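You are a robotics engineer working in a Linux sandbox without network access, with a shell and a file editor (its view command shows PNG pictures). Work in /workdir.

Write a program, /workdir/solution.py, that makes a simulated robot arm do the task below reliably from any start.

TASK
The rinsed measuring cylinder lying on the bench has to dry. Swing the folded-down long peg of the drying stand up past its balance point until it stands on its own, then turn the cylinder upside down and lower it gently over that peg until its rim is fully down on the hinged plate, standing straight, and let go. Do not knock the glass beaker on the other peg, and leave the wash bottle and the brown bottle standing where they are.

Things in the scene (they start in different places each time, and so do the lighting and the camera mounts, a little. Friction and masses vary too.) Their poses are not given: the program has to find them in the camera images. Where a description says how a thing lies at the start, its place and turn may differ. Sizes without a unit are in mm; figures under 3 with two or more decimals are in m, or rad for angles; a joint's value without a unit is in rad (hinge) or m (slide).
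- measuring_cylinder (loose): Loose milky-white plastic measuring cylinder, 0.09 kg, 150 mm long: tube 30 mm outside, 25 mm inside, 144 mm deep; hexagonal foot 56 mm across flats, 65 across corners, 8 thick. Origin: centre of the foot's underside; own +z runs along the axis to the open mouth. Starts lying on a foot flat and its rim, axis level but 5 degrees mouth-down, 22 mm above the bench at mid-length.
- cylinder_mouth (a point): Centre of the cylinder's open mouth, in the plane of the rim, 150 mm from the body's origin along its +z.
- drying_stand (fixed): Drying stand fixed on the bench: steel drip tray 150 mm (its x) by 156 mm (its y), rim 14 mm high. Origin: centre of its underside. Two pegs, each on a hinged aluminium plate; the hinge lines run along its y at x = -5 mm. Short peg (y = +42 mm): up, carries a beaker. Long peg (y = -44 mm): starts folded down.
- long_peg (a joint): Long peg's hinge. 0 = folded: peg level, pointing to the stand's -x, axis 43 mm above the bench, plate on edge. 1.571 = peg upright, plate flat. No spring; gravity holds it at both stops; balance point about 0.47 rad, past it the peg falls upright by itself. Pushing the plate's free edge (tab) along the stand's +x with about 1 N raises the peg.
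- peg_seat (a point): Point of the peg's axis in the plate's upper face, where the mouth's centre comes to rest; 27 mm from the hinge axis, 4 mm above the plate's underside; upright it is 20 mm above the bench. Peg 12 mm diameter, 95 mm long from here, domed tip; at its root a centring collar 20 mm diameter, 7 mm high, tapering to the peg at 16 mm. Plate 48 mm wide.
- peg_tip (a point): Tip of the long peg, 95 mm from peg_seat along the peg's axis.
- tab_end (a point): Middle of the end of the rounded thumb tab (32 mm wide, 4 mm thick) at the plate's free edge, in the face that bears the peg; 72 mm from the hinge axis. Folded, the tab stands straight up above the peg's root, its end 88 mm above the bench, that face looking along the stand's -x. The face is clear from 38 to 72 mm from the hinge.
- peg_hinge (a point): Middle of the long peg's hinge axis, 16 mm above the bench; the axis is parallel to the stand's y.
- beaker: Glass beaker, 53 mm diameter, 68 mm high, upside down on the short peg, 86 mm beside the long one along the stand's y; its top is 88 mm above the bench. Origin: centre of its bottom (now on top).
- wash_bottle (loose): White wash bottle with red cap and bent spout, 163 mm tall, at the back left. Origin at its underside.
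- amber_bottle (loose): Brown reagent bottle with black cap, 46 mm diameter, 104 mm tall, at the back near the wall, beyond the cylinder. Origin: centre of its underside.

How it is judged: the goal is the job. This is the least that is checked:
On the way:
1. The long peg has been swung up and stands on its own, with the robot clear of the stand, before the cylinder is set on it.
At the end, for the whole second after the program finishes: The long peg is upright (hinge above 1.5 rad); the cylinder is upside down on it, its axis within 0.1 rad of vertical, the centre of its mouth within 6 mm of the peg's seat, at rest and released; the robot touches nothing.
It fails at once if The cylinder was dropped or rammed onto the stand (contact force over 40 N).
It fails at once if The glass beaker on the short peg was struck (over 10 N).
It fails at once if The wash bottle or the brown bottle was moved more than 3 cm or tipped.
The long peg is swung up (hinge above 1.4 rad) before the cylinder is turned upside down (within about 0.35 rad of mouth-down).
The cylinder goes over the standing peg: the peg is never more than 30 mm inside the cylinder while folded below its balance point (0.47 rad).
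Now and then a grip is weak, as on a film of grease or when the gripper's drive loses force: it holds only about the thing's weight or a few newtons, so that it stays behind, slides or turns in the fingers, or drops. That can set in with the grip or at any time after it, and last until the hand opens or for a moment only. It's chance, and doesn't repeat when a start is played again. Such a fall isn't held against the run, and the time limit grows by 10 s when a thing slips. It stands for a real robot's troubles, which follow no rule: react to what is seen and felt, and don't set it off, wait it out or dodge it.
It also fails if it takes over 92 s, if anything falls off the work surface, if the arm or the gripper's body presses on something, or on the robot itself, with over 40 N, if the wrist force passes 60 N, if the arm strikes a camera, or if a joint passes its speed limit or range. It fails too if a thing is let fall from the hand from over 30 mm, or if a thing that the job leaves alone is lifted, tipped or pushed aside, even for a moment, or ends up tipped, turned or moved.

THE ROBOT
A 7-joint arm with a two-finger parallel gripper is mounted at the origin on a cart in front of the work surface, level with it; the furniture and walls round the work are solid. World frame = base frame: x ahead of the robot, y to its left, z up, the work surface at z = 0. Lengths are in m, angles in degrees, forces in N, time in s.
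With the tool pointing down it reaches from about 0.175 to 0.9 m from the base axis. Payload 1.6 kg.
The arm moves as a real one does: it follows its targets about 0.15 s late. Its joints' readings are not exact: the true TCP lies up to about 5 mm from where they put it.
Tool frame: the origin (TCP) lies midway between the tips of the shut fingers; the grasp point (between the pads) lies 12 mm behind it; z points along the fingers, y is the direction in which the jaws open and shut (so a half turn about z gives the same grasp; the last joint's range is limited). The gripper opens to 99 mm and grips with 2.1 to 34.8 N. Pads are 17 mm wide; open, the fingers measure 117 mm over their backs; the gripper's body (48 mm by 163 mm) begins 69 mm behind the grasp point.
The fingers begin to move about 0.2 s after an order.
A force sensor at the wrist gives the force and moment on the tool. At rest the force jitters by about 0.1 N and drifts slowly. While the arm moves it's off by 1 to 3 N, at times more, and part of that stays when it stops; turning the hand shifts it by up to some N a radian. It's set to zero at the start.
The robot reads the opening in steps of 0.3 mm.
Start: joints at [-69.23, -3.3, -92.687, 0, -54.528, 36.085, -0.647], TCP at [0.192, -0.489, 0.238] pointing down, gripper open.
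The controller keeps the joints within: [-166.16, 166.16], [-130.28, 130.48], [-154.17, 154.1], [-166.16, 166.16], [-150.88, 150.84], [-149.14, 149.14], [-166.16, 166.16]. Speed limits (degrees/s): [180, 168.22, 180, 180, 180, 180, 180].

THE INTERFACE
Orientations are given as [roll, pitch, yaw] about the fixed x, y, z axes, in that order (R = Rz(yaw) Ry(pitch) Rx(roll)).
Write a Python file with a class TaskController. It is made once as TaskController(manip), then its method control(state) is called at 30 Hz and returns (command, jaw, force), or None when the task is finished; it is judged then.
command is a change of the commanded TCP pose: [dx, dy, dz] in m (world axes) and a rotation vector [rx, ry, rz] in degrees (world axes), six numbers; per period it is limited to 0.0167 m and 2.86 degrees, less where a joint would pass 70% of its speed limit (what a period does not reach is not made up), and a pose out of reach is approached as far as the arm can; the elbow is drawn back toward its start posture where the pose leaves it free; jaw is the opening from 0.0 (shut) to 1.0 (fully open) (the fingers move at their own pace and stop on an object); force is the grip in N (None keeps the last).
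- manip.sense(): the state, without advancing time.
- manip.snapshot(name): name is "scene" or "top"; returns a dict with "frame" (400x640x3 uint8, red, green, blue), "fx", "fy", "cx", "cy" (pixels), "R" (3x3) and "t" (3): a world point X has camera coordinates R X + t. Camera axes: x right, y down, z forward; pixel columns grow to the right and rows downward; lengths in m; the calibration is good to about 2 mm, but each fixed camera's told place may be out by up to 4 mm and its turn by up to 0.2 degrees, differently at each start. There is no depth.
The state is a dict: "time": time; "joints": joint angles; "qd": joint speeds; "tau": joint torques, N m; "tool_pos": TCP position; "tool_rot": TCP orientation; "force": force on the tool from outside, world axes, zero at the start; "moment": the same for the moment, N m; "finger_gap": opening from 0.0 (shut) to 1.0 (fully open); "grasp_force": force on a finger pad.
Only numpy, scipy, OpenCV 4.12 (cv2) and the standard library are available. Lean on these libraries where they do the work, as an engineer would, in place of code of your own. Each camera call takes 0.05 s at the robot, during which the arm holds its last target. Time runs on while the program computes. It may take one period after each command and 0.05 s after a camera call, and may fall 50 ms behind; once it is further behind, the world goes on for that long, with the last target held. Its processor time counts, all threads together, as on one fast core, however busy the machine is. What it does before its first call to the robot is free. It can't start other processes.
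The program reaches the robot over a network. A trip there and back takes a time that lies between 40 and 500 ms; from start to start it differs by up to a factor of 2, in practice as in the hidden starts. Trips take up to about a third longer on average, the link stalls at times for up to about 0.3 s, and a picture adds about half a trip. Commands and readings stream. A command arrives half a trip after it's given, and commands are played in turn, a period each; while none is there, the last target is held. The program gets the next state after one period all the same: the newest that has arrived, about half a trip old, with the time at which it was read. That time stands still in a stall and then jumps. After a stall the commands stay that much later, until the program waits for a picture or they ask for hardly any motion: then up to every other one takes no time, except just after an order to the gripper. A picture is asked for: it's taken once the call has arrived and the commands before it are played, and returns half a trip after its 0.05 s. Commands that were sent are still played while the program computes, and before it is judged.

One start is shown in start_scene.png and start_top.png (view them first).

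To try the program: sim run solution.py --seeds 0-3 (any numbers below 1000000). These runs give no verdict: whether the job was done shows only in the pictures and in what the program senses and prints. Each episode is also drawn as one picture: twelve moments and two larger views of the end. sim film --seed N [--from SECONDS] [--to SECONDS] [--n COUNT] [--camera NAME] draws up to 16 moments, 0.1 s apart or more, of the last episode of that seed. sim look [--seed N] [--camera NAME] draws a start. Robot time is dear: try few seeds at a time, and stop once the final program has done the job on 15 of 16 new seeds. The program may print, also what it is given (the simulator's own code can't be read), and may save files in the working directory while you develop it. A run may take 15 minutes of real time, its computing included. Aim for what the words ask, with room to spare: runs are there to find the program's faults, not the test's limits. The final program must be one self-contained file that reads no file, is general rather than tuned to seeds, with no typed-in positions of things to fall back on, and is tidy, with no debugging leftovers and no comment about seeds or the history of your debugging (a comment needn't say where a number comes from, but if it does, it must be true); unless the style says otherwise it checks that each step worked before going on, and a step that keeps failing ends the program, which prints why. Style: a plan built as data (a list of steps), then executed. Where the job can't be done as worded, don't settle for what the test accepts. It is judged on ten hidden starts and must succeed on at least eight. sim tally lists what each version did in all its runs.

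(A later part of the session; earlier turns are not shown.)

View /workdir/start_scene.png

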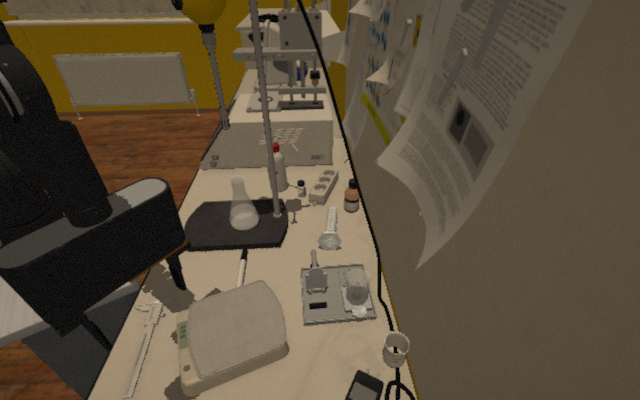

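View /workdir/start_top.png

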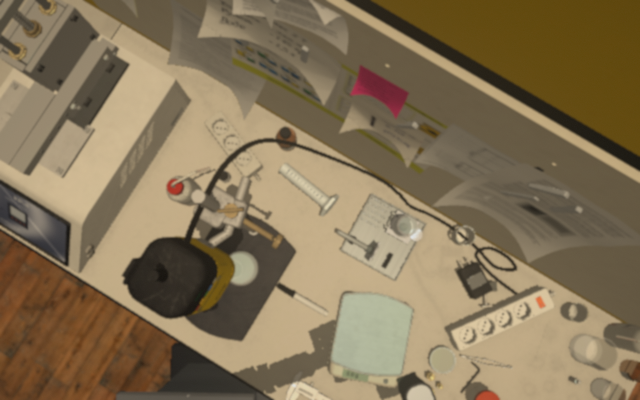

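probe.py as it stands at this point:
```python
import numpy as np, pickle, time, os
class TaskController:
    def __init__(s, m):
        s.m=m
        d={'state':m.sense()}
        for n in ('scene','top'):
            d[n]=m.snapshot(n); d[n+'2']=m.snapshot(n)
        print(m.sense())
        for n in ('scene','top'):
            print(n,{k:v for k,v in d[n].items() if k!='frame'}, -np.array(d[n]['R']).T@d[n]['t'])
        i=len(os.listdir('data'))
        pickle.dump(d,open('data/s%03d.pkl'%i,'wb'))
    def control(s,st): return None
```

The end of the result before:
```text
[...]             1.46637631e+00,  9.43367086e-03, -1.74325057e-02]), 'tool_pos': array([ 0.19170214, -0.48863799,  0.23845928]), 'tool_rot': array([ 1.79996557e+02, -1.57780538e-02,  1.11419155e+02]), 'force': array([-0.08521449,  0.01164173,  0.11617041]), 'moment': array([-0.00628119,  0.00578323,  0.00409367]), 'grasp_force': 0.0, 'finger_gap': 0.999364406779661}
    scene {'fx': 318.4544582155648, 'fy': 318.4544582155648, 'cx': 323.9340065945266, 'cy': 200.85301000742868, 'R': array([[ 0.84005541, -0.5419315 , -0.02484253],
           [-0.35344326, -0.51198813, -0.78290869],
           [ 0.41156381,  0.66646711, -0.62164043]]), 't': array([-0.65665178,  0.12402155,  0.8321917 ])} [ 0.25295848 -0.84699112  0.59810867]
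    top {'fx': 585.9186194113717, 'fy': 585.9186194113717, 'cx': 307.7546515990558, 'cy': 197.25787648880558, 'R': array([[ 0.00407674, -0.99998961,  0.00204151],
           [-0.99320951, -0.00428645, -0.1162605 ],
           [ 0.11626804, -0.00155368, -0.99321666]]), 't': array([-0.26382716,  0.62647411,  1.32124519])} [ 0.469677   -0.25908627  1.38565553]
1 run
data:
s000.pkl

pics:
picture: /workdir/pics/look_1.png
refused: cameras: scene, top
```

```bash
cd /workdir; sim run probe.py --seeds 1-11 | grep -E "seed|run"; ls pics data; cat > v.py <<'E'
import pickle,cv2,numpy as np,glob
ds=[pickle.load(open(f,'rb')) for f in sorted(glob.glob('data/s*.pkl'))]
def mont(ims,n): 
    while len(ims)%n: ims.append(ims[0]*0)
    return np.vstack([np.hstack(ims[i:i+n]) for i in range(0,len(ims),n)])[:,:,::-1]
cv2.imwrite('m_top.png',mont([cv2.resize(d['top']['frame'][110:310,230:470],None,fx=2,fy=2,interpolation=cv2.INTER_CUBIC) for d in ds],4))
cv2.imwrite('m_scene.png',mont([cv2.resize(d['scene']['frame'][160:350,250:420],None,fx=2.6,fy=2.6,interpolation=cv2.INTER_CUBIC) for d in ds],4))
for d in ds: print(d['state']['time'],d['state']['tool_pos'].round(3),[(-d[n]['R'].T@d[n]['t']).round(3) for n in('top','scene')])
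E
python3 v.py
```

View /workdir/m_top.png

View /workdir/m_scene.png

```text
seed 1: ran (2.45 s)
seed 2: ran (2.13 s)
seed 3: ran (2.21 s)
seed 4: ran (2.11 s)
seed 5: ran (2.26 s)
seed 6: ran (2.17 s)
seed 7: ran (2.51 s)
seed 8: ran (2.19 s)
seed 9: ran (2.27 s)
seed 10: ran (2.07 s)
seed 11: ran (2.44 s)
11 run
data:
s000.pkl
s001.pkl
s002.pkl
s003.pkl
s004.pkl
s005.pkl
s006.pkl
s007.pkl
s008.pkl
s009.pkl
s010.pkl
s011.pkl

pics:
look_1.png
0.0 [ 0.192 -0.489  0.238] [array([ 0.47 , -0.259,  1.386]), array([ 0.253, -0.847,  0.598])]
0.0 [ 0.192 -0.489  0.238] [array([ 0.472, -0.271,  1.383]), array([ 0.268, -0.829,  0.603])]
0.0 [ 0.192 -0.489  0.238] [array([ 0.472, -0.278,  1.405]), array([ 0.258, -0.838,  0.613])]
0.0 [ 0.192 -0.489  0.238] [array([ 0.456, -0.277,  1.409]), array([ 0.249, -0.849,  0.609])]
0.0 [ 0.192 -0.489  0.238] [array([ 0.474, -0.272,  1.38 ]), array([ 0.265, -0.826,  0.623])]
0.0 [ 0.192 -0.489  0.238] [array([ 0.447, -0.271,  1.41 ]), array([ 0.259, -0.821,  0.6  ])]
0.0 [ 0.192 -0.489  0.238] [array([ 0.456, -0.291,  1.409]), array([ 0.27 , -0.821,  0.624])]
0.0 [ 0.192 -0.489  0.238] [array([ 0.474, -0.261,  1.379]), array([ 0.24 , -0.842,  0.596])]
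0.0 [ 0.192 -0.489  0.238] [array([ 0.446, -0.264,  1.4  ]), array([ 0.237, -0.829,  0.62 ])]
0.0 [ 0.192 -0.489  0.238] [array([ 0.46 , -0.274,  1.413]), array([ 0.24 , -0.828,  0.598])]
0.0 [ 0.192 -0.489  0.238] [array([ 0.444, -0.277,  1.406]), array([ 0.251, -0.816,  0.6  ])]
0.0 [ 0.192 -0.489  0.238] [array([ 0.45 , -0.273,  1.38 ]), array([ 0.241, -0.824,  0.621])]
```

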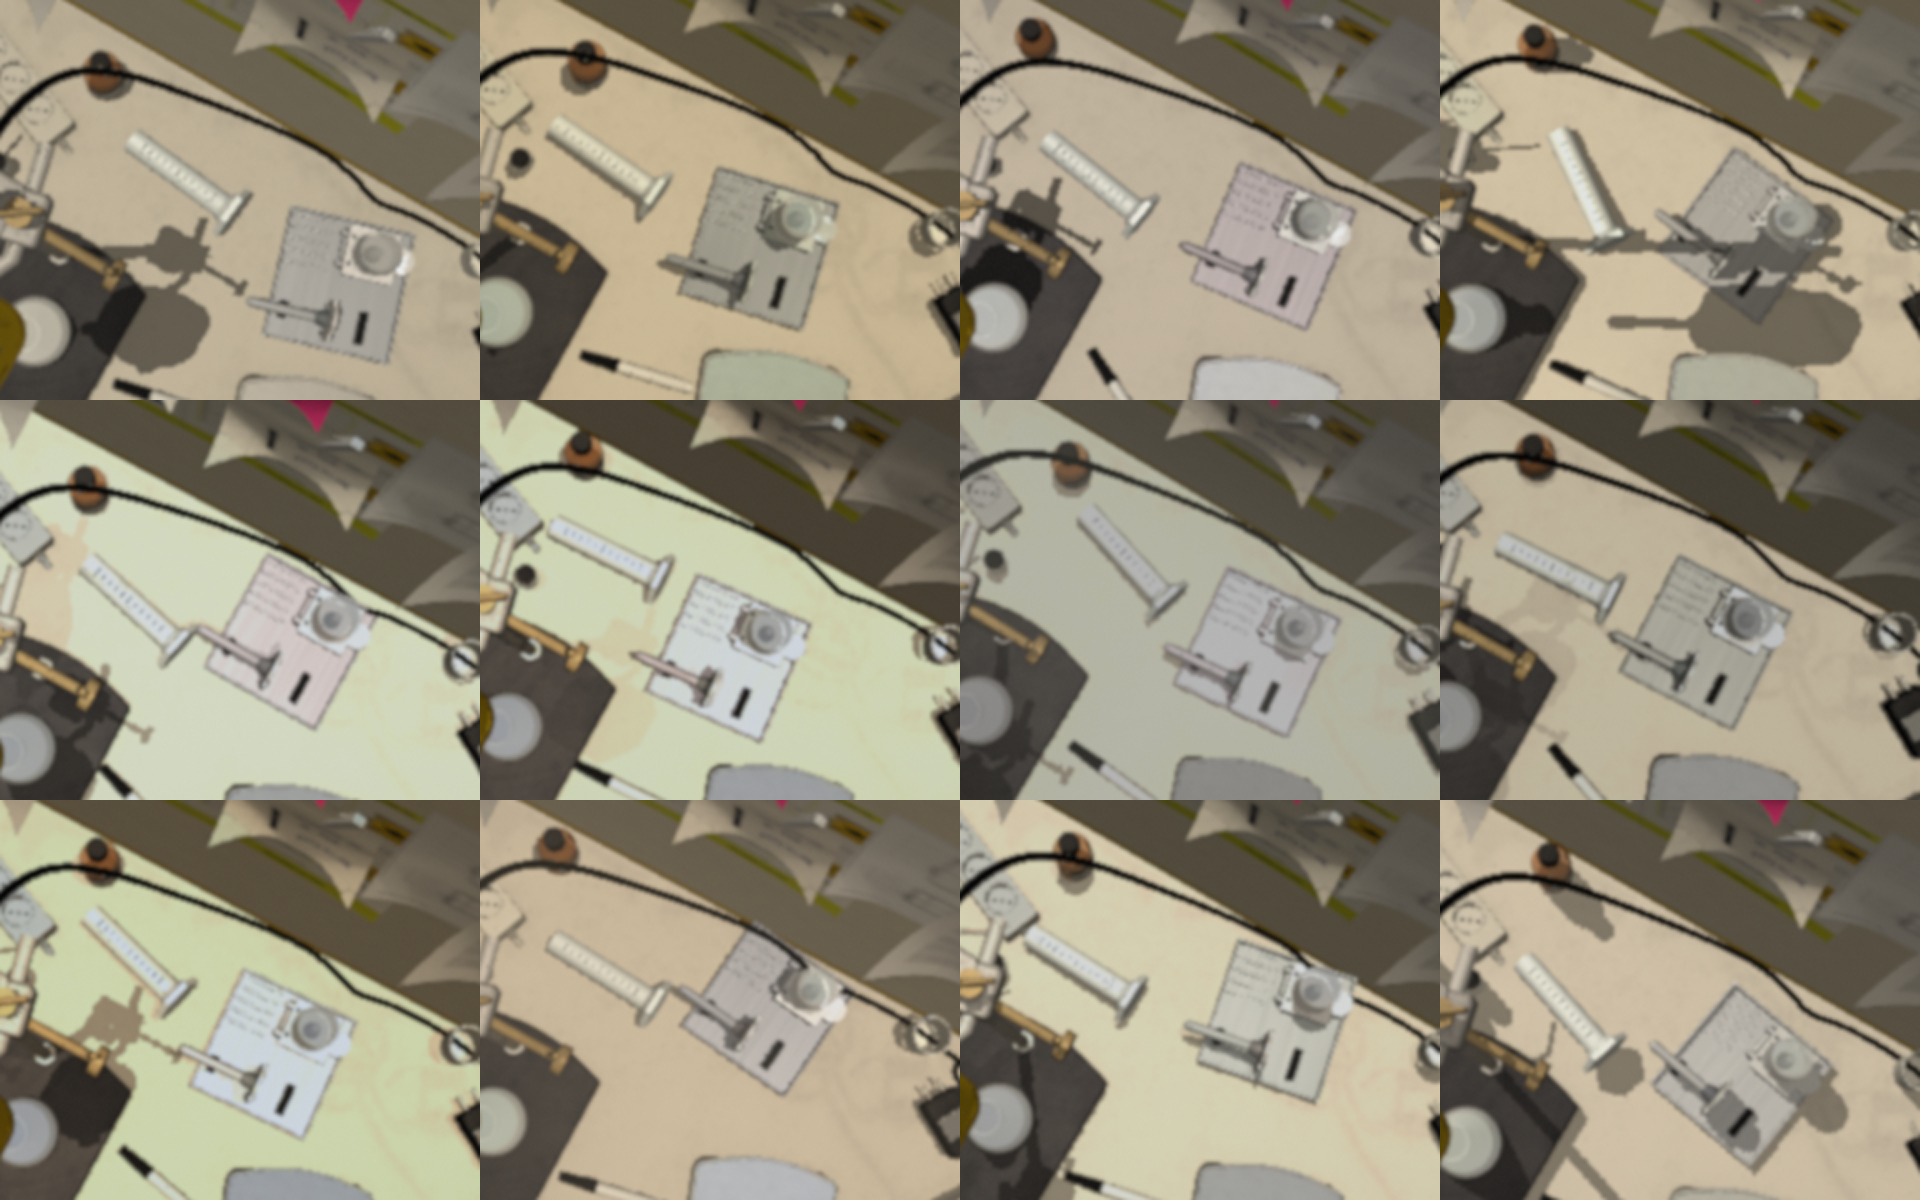

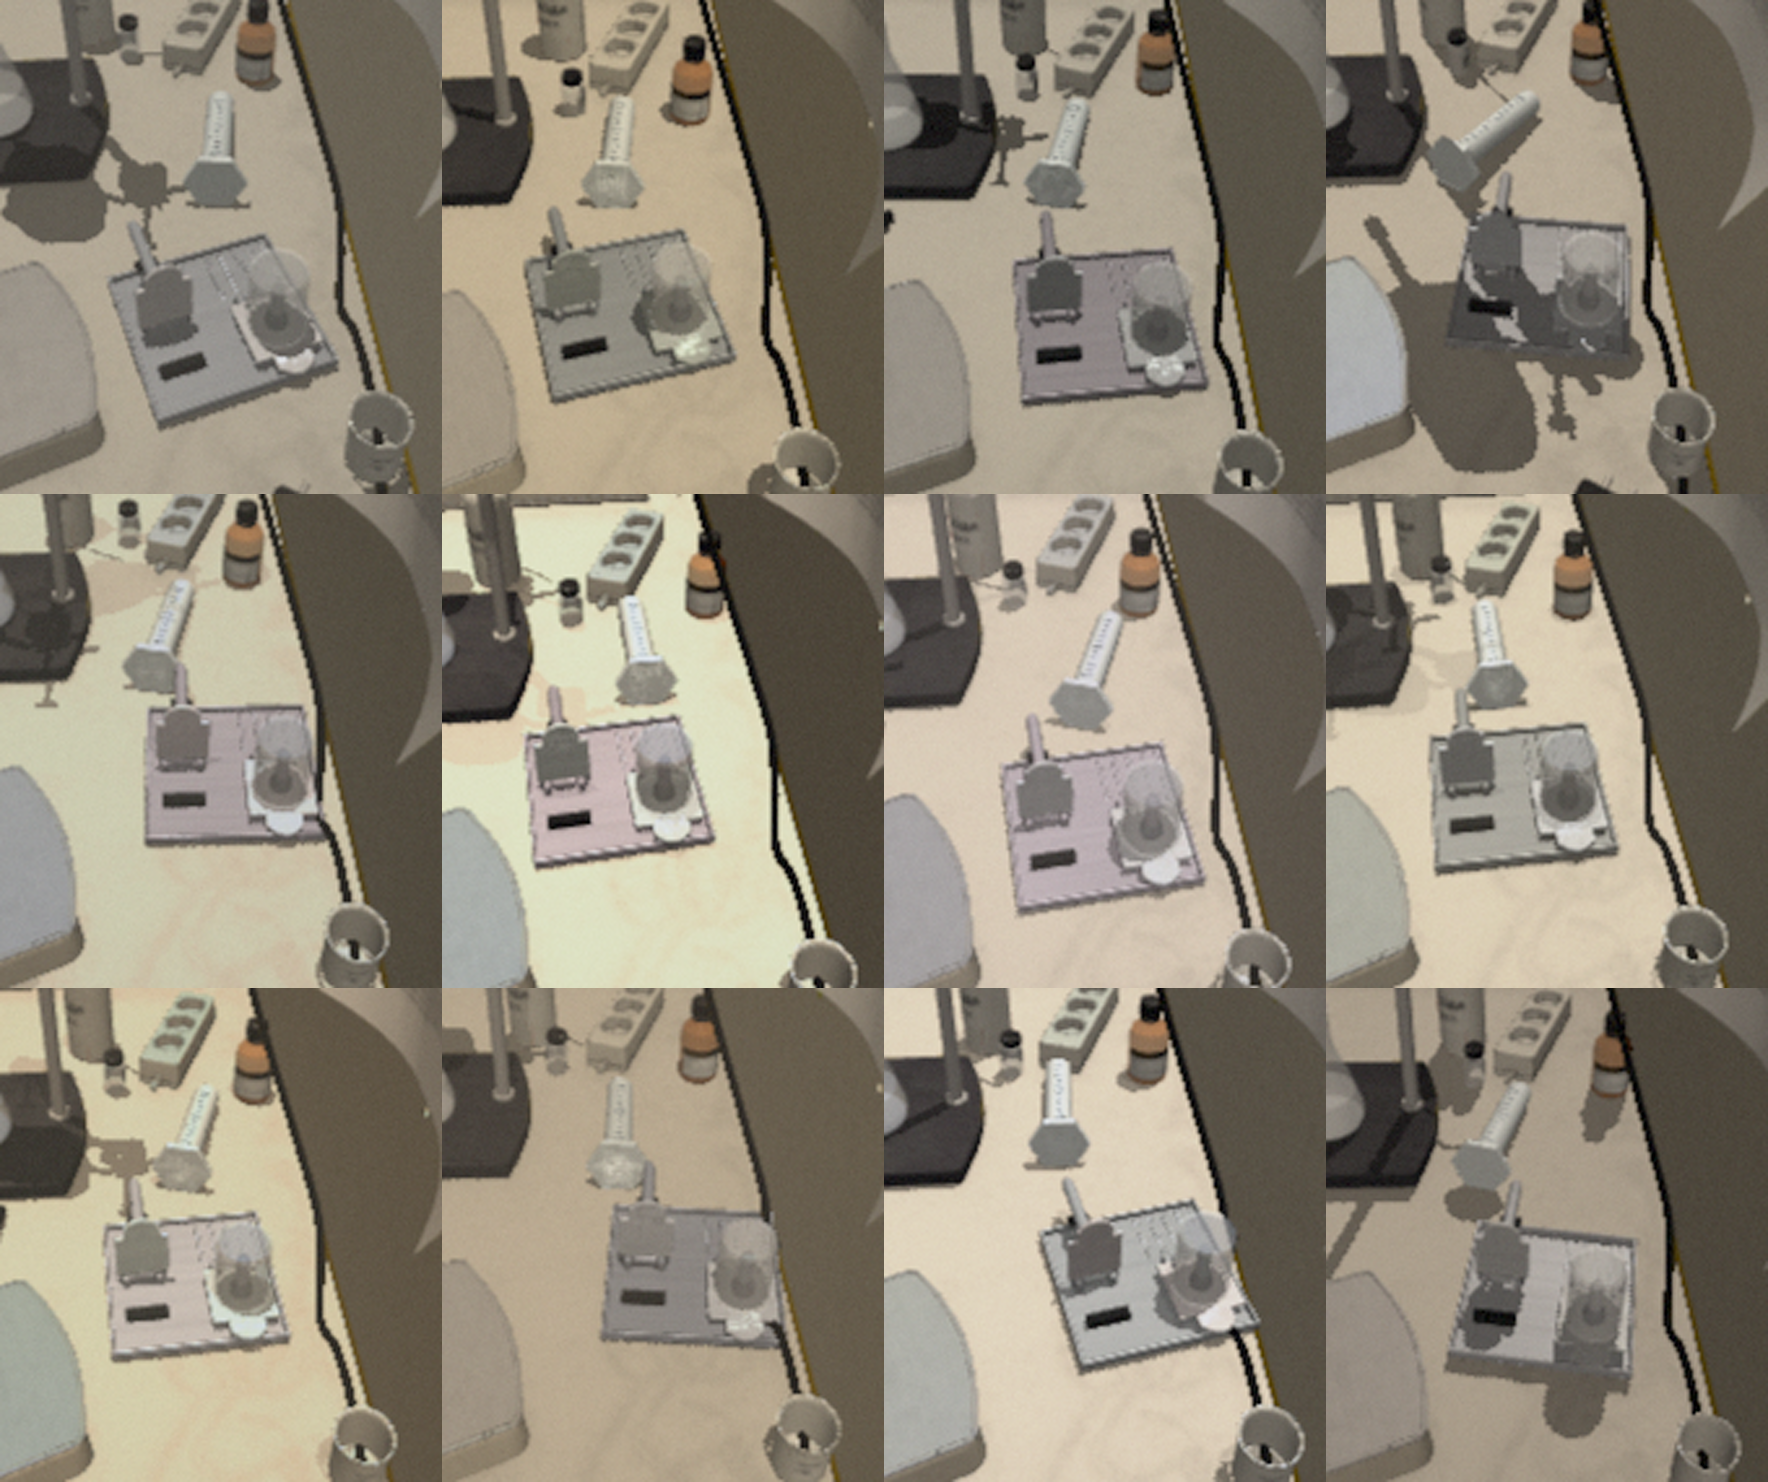

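```bash
cd /workdir; cat > v2.py <<'E'
import pickle,cv2,numpy as np,glob
d=pickle.load(open('data/s002.pkl','rb'))
def proj(c,X):
    P=X@c['R'].T+c['t']; return np.stack([c['fx']*P[...,0]/P[...,2]+c['cx'],c['fy']*P[...,1]/P[...,2]+c['cy']],-1)
for n in ('top','scene'):
    c=d[n]; im=cv2.resize(c['frame'],None,fx=3,fy=3,interpolation=cv2.INTER_CUBIC)[:,:,::-1].copy()
    im=(255*(im/255.)**.75).astype(np.uint8)
    for x in np.arange(0.2,0.91,.1):
        for y in np.arange(-.7,.21,.1):
            p=(proj(c,np.array([x,y,0]))+.5)*3
            p=tuple(int(v) for v in p);cv2.circle(im,p,2,(0,0,255),-1); cv2.putText(im,'%.1f,%.1f'%(x,y),p,0,.4,(255,0,0))
    cv2.imwrite('g_%s.png'%n,im)
    print(np.std(d[n]['frame'].astype(float)-d[n+'2']['frame'])/1.41)
E
python3 v2.py
```

View /workdir/g_top.png

View /workdir/g_scene.png

```text
0.5752665088318946
2.37824639494285
```

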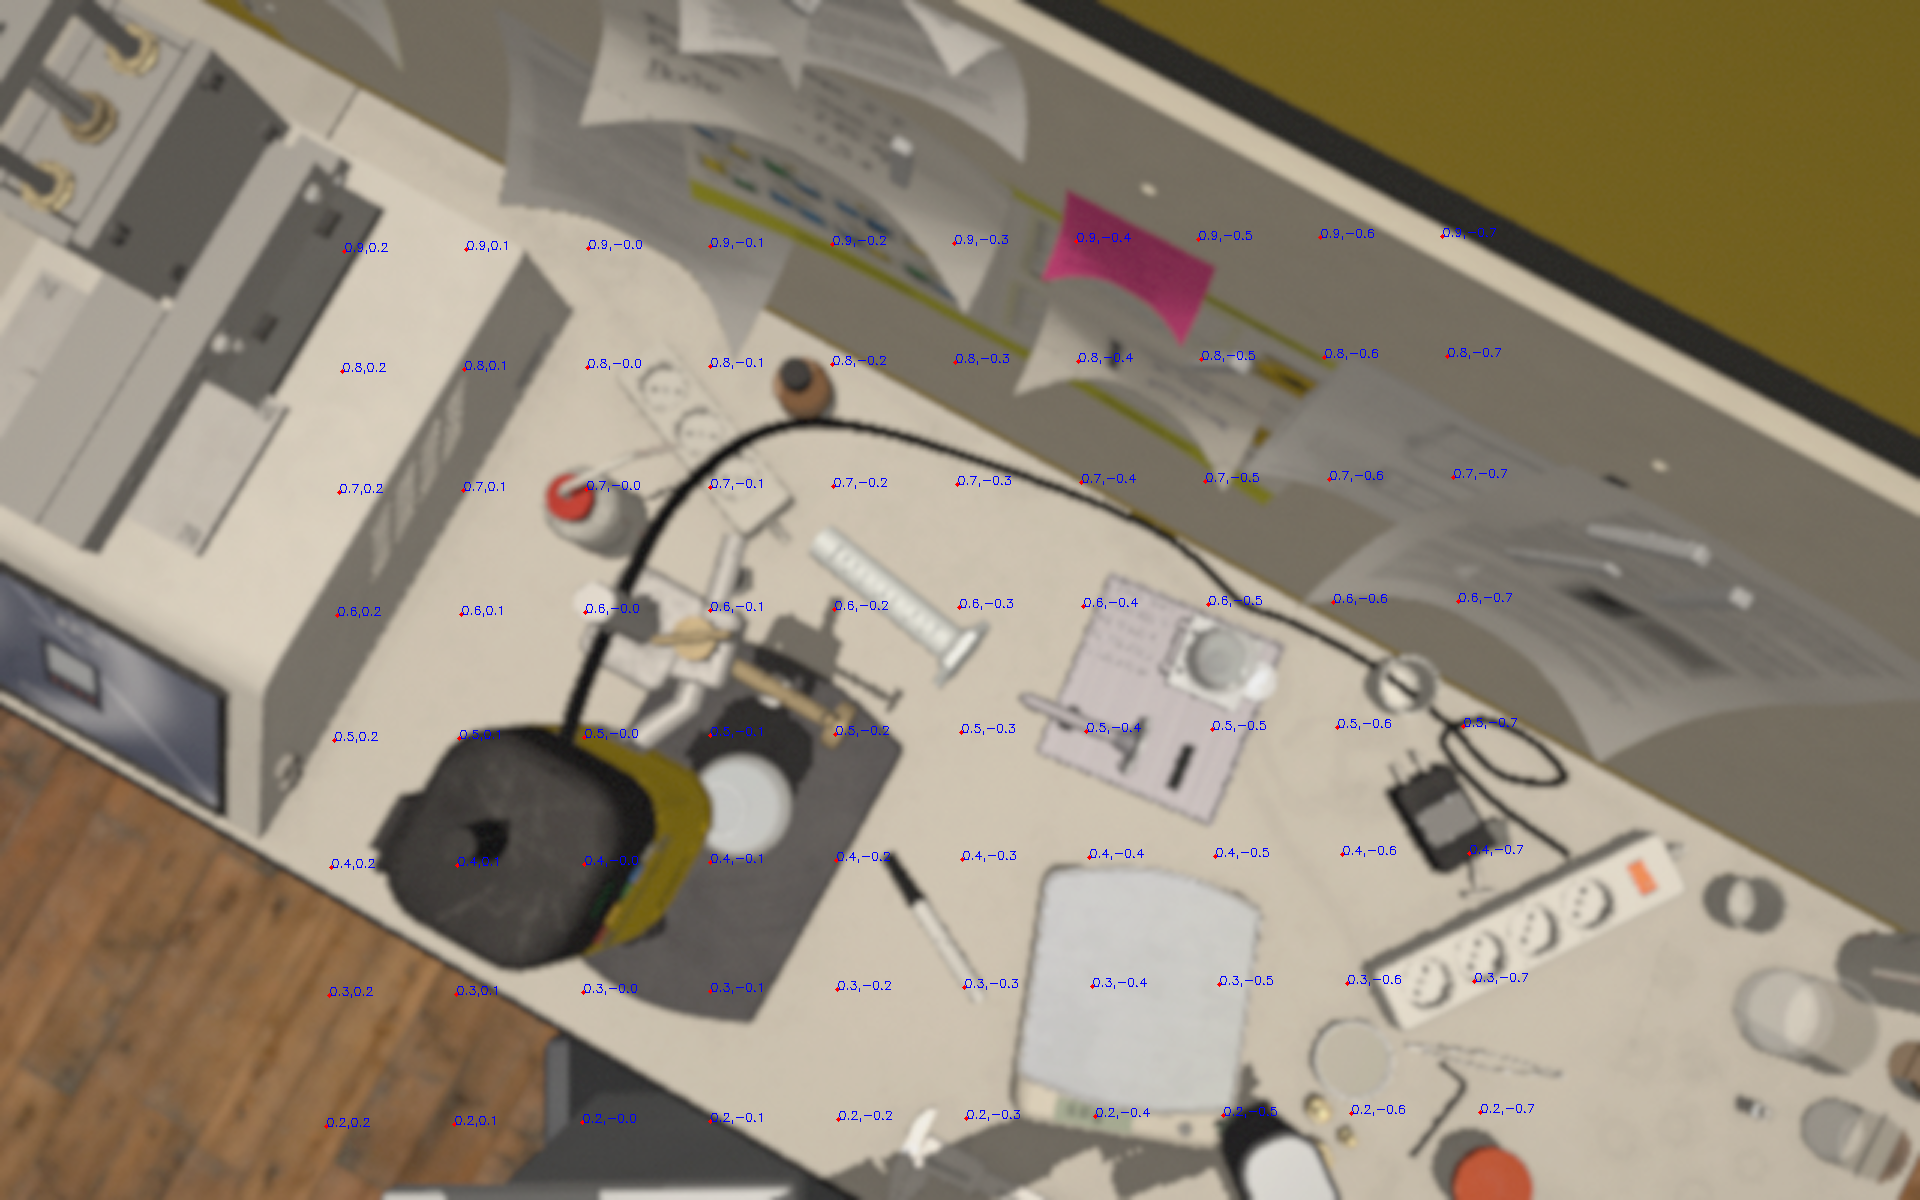

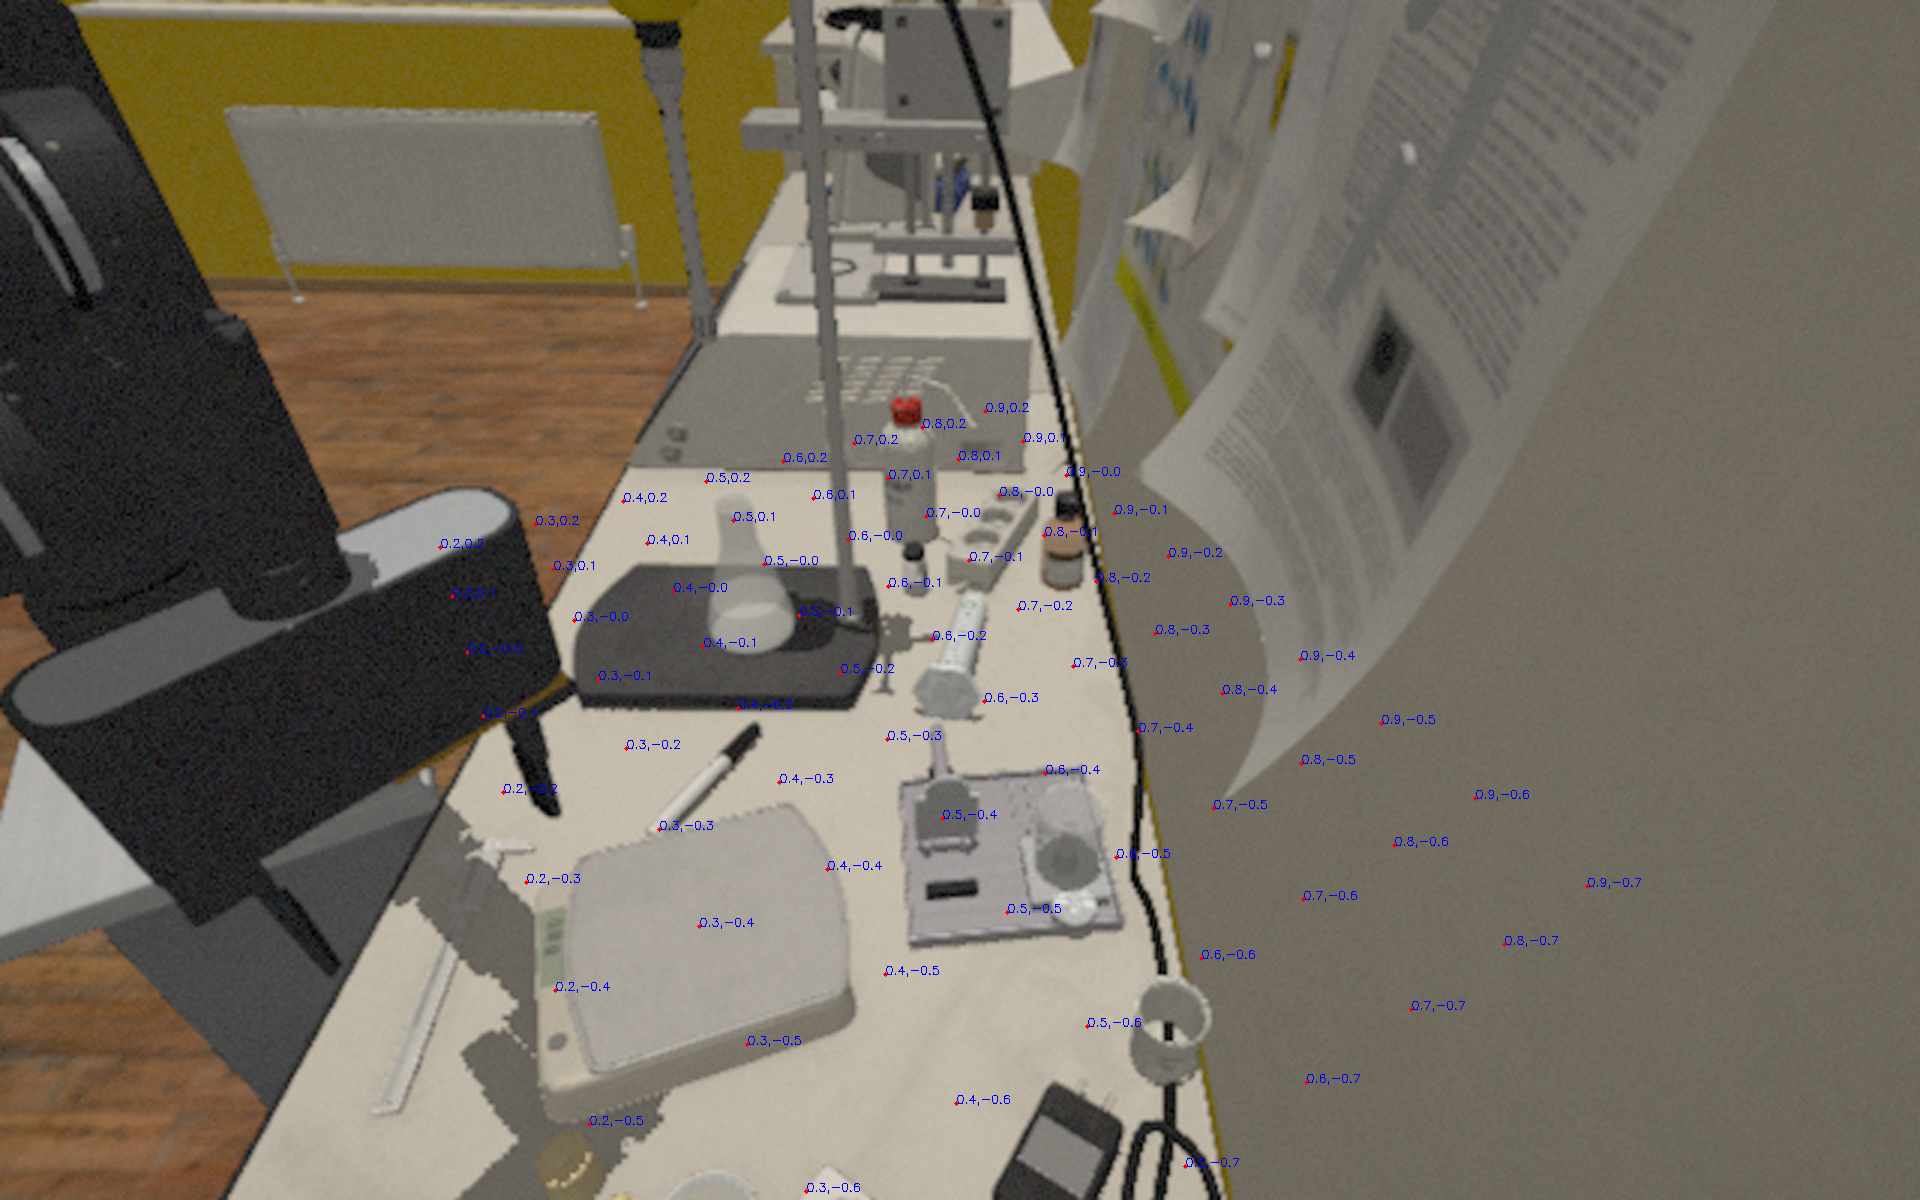

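```bash
cd /workdir; cat > kin.py <<'E'
import numpy as np, pickle
from scipy.spatial.transform import Rotation as Ro
def tool(bear,down):
    b,d=np.radians([bear,down]); z=np.array([np.cos(b)*np.cos(d),np.sin(b)*np.cos(d),-np.sin(d)])
    y=np.array([-np.sin(b),np.cos(b),0]); return Ro.from_matrix(np.c_[np.cross(y,z),y,z])
class TaskController:
    def __init__(s,m):
        s.m=m; st=m.sense(); s.p=st['tool_pos'].copy(); s.R=Ro.from_euler('xyz',st['tool_rot'],degrees=True)
        s.log=[]; s.pics=[]; s.g=s.run(); s.jaw=1.
    def move(s,p,R,T):
        p0,R0=s.p,s.R; rv=(R*R0.inv()).as_rotvec(); n=int(T*30)
        for i in range(1,n+1):
            u=i/n; u=u*u*(3-2*u); q=p0+(np.array(p)-p0)*u; Q=Ro.from_rotvec(rv*u)*R0
            c=np.r_[q-s.p,(Q*s.R.inv()).as_rotvec(degrees=True)]; s.p,s.R=q,Q; yield c
        for i in range(20): yield np.zeros(6)
        st=s.st; print(st['time'],st['joints'].round(1),(st['tool_pos']-s.p).round(4),(Ro.from_euler('xyz',st['tool_rot'],degrees=True)*s.R.inv()).as_rotvec(degrees=True).round(2),st['force'].round(2))
        s.pics.append((st,s.m.snapshot('scene'),s.m.snapshot('top')))
    def run(s):
        s.jaw=0
        yield from s.move([.42,-.36,.25],tool(-40,90),2.5)
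        yield from s.move([.48,-.36,.22],tool(55,90),2.5)
        s.jaw=.6
        yield from s.move([.53,-.3,.2],tool(55,60),2.)
        yield from s.move([.5,-.38,.26],tool(-35,30)*Ro.from_euler('z',180,degrees=True),4)
        yield from s.move([.5,-.42,.2],tool(-35,30)*Ro.from_euler('z',180,degrees=True),1.5)
        pickle.dump((s.log,s.pics),open('data/kin.pkl','wb'))
    def control(s,st):
        s.st=st; s.log.append((st,s.p,s.R.as_matrix()))
        c=next(s.g,None)
        return None if c is None else (c,s.jaw,10)
E
sim run kin.py --seeds 2
cat > tri.py <<'E'
import pickle,numpy as np
d=pickle.load(open('data/s002.pkl','rb'))
def ray(c,p):
    p=np.array(p)/3-.5; v=c['R'].T@np.array([(p[0]-c['cx'])/c['fx'],(p[1]-c['cy'])/c['fy'],1]); return -c['R'].T@c['t'],v
def proj(c,X):
    P=X@c['R'].T+c['t']; return (np.stack([c['fx']*P[...,0]/P[...,2]+c['cx'],c['fy']*P[...,1]/P[...,2]+c['cy']],-1)+.5)*3
for p in [(640,560),(720,460),(820,420),(900,435),(1000,465),(1100,503),(1170,535)]:
    o,v=ray(d['top'],p); X=o+v*np.linspace(.5,1.4,900)[:,None]; q=proj(d['scene'],X)
    e=np.abs(q[:,0]-np.interp(q[:,1],[-400,0,180,370,550,680,750,870],[800,950,1010,1062,1105,1130,1138,1135])); i=e.argmin(); print(p,X[i].round(3),q[i].round(),e[i].round())
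def tri(a,b):
    (o,v),(p,w)=ray(d['top'],a),ray(d['scene'],b); s=np.linalg.lstsq(np.c_[v,-w],p-o,rcond=None)[0]; return (o+v*s[0]).round(3),(p+w*s[1]).round(3)
print(tri((1600,760),(1225,798)),tri((1305,598),(1140,475)),tri((1250,905),(850,985)),tri((1222,490),(1205,322)))
E
python3 tri.py
```

```text
seed 2: ran (19.24 s)
  peaks (forces smoothed over 0.04 s; joint_speed as a share of its limit): {'wrist_N': 0.72, 'joint_speed': 0.7}
  printed:
    3.125 [-41.2   0.6 -87.8  -0.  -53.4  38.2  -1.2] [-0.0002 -0.0003  0.0001] [-0.02 -0.02 -0.02] [ 0.2   0.5  -0.13]
    6.6833 [-37.5   8.  -83.6  -0.  -50.   38.3 -92.5] [-0.0001 -0.0003 -0.    ] [-0.01  0.01 -0.01] [-1.65  1.83 -0.16]
    9.7333 [ -48.8   12.5  -85.9   29.1  -50.5   39.  -106.1] [-0.      0.      0.0002] [ 0.02 -0.01  0.02] [-1.82  1.27  0.54]
    14.7917 [ -34.8    6.8 -101.6   -7.4 -126.6 -110.2 -165.5] [ 0.0016  0.0086 -0.0149] [ 6.84  0.8  -5.54] [-2.83  0.47 -1.29]
    17.3667 [ -29.5    9.1 -108.8  -42.5 -106.2  -96.5 -129.1] [ 0.0009  0.0083 -0.0164] [ 5.79  1.85 -4.74] [-2.75  0.98 -1.2 ]
seed 2 drawn, picture: /workdir/pics/film_13_2.png
1 run
(640, 560) [ 0.546 -0.175  0.791] [ 800. -628.] 0.0
(720, 460) [ 0.625 -0.174  0.546] [943. -18.] 0.0
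(820, 420) [ 0.679 -0.213  0.376] [1028.  246.] 0.0
(900, 435) [ 0.684 -0.259  0.298] [1060.  362.] 0.0
(1000, 465) [ 0.68  -0.326  0.203] [1094.  505.] 0.0
(1100, 503) [ 0.668 -0.405  0.098] [1127.  664.] 0.0
(1170, 535) [ 0.649 -0.462  0.061] [1145.  750.] 7.0
(array([ 0.472, -0.682,  0.331]), array([ 0.469, -0.68 ,  0.33 ])) (array([ 0.571, -0.502,  0.353]), array([ 0.567, -0.499,  0.352])) (array([ 0.365, -0.518,  0.043]), array([ 0.367, -0.519,  0.043])) (array([ 0.629, -0.445,  0.405]), array([ 0.639, -0.454,  0.408]))
```

```bash
cd /workdir; cat > fitk.py <<'E'
import pickle,numpy as np,cv2
from scipy.spatial.transform import Rotation as Ro
from scipy.optimize import least_squares
log,pics=pickle.load(open('data/kin.pkl','rb'))
Q=np.radians([l[0]['joints'] for l in log]);P=np.array([l[0]['tool_pos'] for l in log]);R=Ro.from_euler('xyz',[l[0]['tool_rot'] for l in log],degrees=True)
import itertools
ax=np.array([[0,0,1],[0,1,0],[0,1,0],[0,0,1],[0,1,0],[0,1,0],[0,0,1]],float)
def chain(Q,s):
    r=Ro.identity(len(Q));out=[]
    for i in range(7): r=r*Ro.from_rotvec(Q[:,i:i+1]*ax[i]*s[i]); out.append(r)
    return out
best=[]
for s in itertools.product([1,-1],repeat=7):
    E=chain(Q,s)[-1].inv()*R; best.append(((E*E[0].inv()).magnitude().max(),s,E[0].as_euler('xyz',degrees=True)))
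best.sort(key=lambda b:b[0]);print(best[:2])
C=chain(Q,best[0][1]); A=np.concatenate([np.tile(np.eye(3)[:,2:],(len(Q),1,1))]+[c.as_matrix() for c in C],2).reshape(-1,22)
x=np.linalg.lstsq(A,P.ravel(),rcond=1e-4)[0];print(x[0],x[1:].reshape(7,3).round(4),np.abs(A@x-P.ravel()).max())
cv2.imwrite('m.png',np.vstack([np.hstack([p[1]['frame'],p[2]['frame']]) for p in pics[:4]])[:,:,::-1])
E
python3 fitk.py
```

View /workdir/m.png

View /workdir/pics/film_13_2.png

```text
[(np.float64(1.5252899309503875e-15), (1, 1, -1, 1, -1, 1, 1), array([-8.35516806e-16, -2.54444375e-14, -2.54455965e-14])), (np.float64(0.9821633205053473), (1, -1, 1, -1, -1, 1, -1), array([-179.98618028,    1.2230717 , -179.99977162]))]
0.13949500000000029 [[ 0.      0.0045  0.1395]
 [-0.      0.0045  0.3605]
 [-0.      0.0045  0.2339]
 [-0.     -0.0025  0.2339]
 [ 0.     -0.0025  0.1323]
 [-0.     -0.0025  0.1492]
 [ 0.      0.      0.1492]] 7.216449660063518e-16
```

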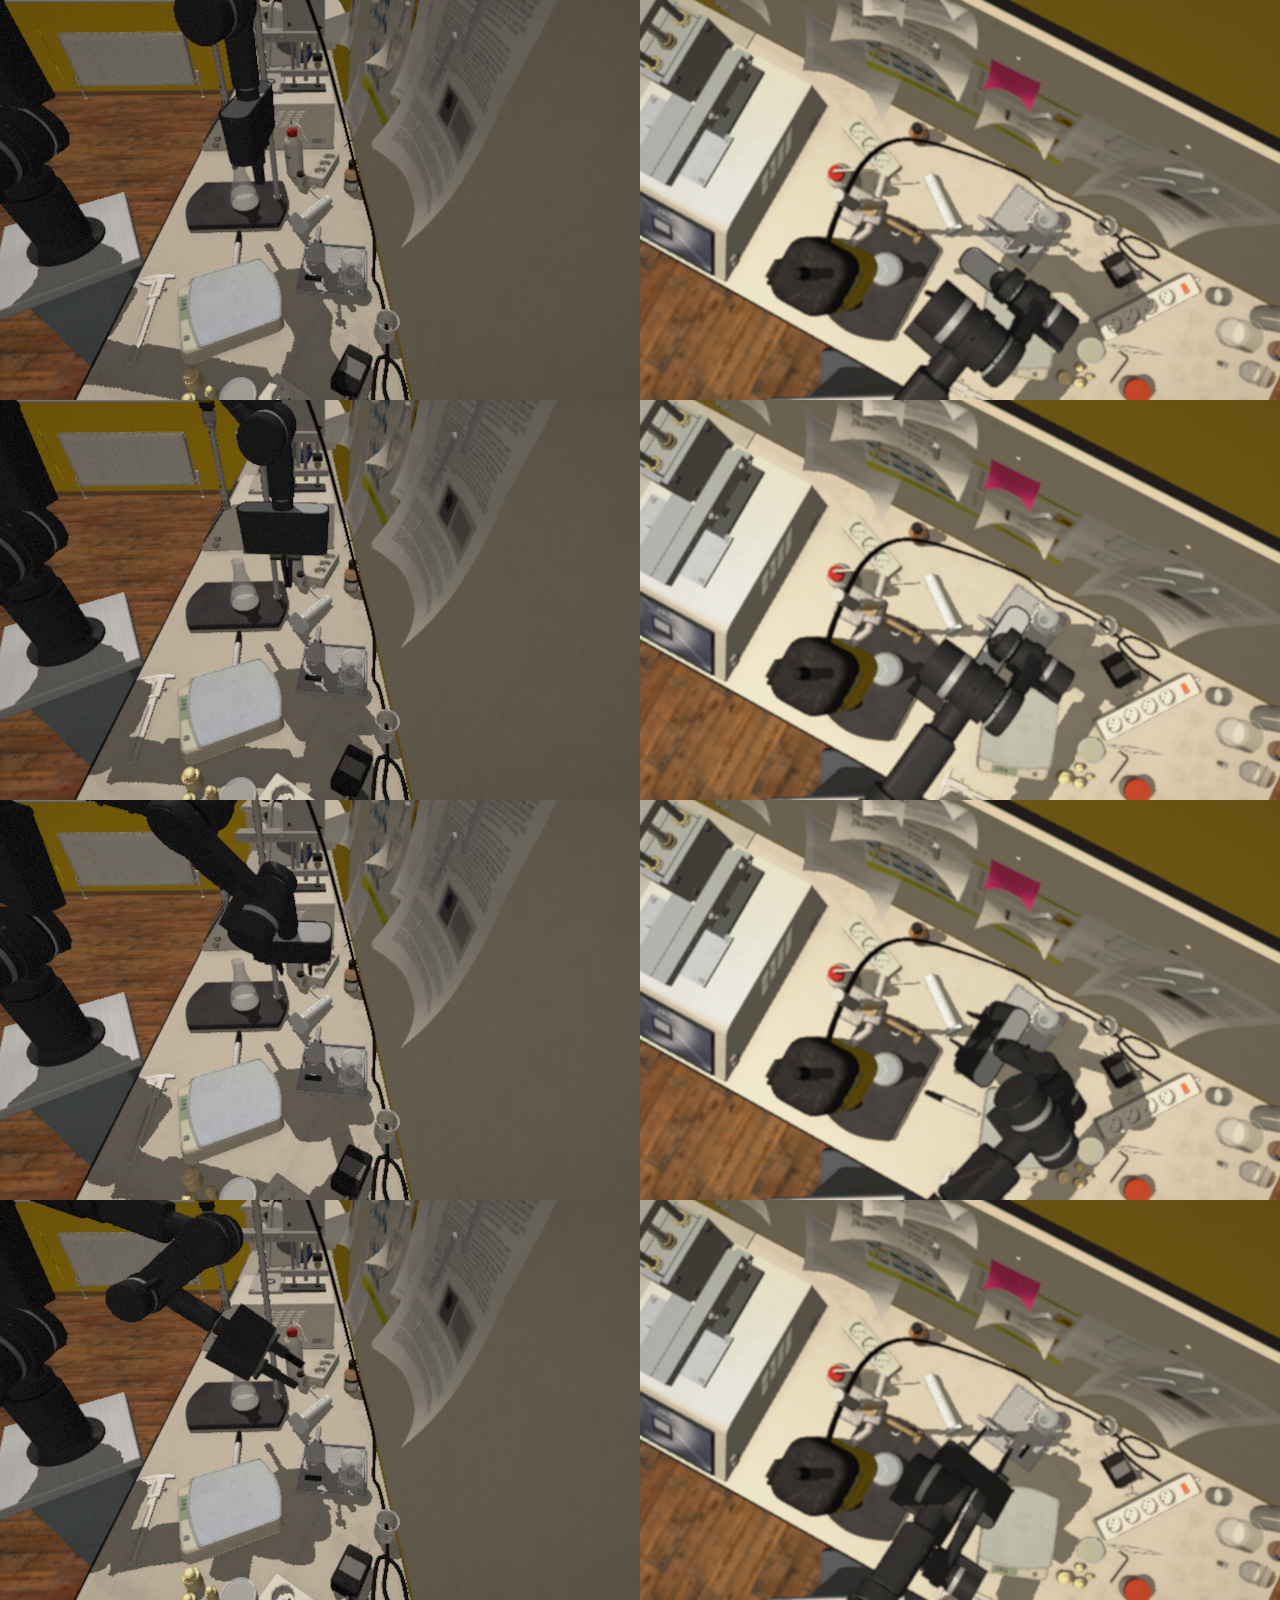

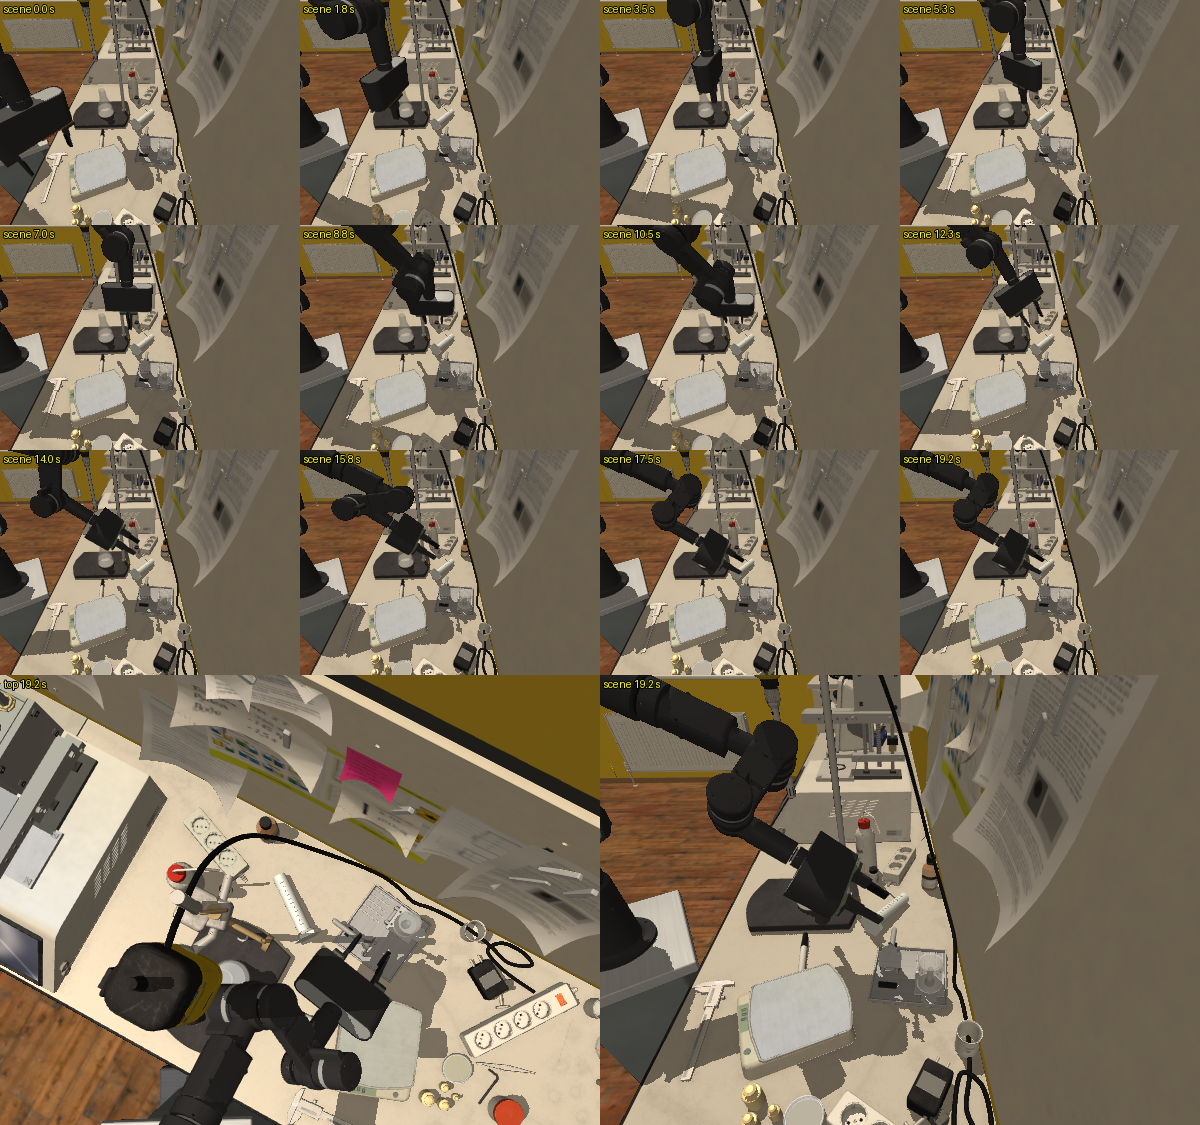

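```bash
cd /workdir; cat > v3.py <<'E'
import pickle,cv2,numpy as np,glob
ds=[pickle.load(open(f,'rb')) for f in sorted(glob.glob('data/s*.pkl'))]
def mont(ims,n): return np.vstack([np.hstack(ims[i:i+n]) for i in range(0,len(ims),n)])
def ch(f):
    L=np.log(cv2.GaussianBlur(f.astype(np.float32),(0,0),.7)+12); c=L[...,2]-(L[...,0]+L[...,1])/2
    return np.clip(100+(c-np.median(c))*600,0,255).astype(np.uint8)
a=mont([cv2.resize(ch(d['top']['frame'][110:310,230:470]),None,fx=1.275,fy=1.275) for d in ds],6)
b=mont([cv2.resize(ch(d['scene']['frame'][160:350,250:420]),None,fx=1.8,fy=1.8) for d in ds],6)
cv2.imwrite('m.png',np.vstack([a,b]))
E
python3 v3.py
```

View /workdir/m.png

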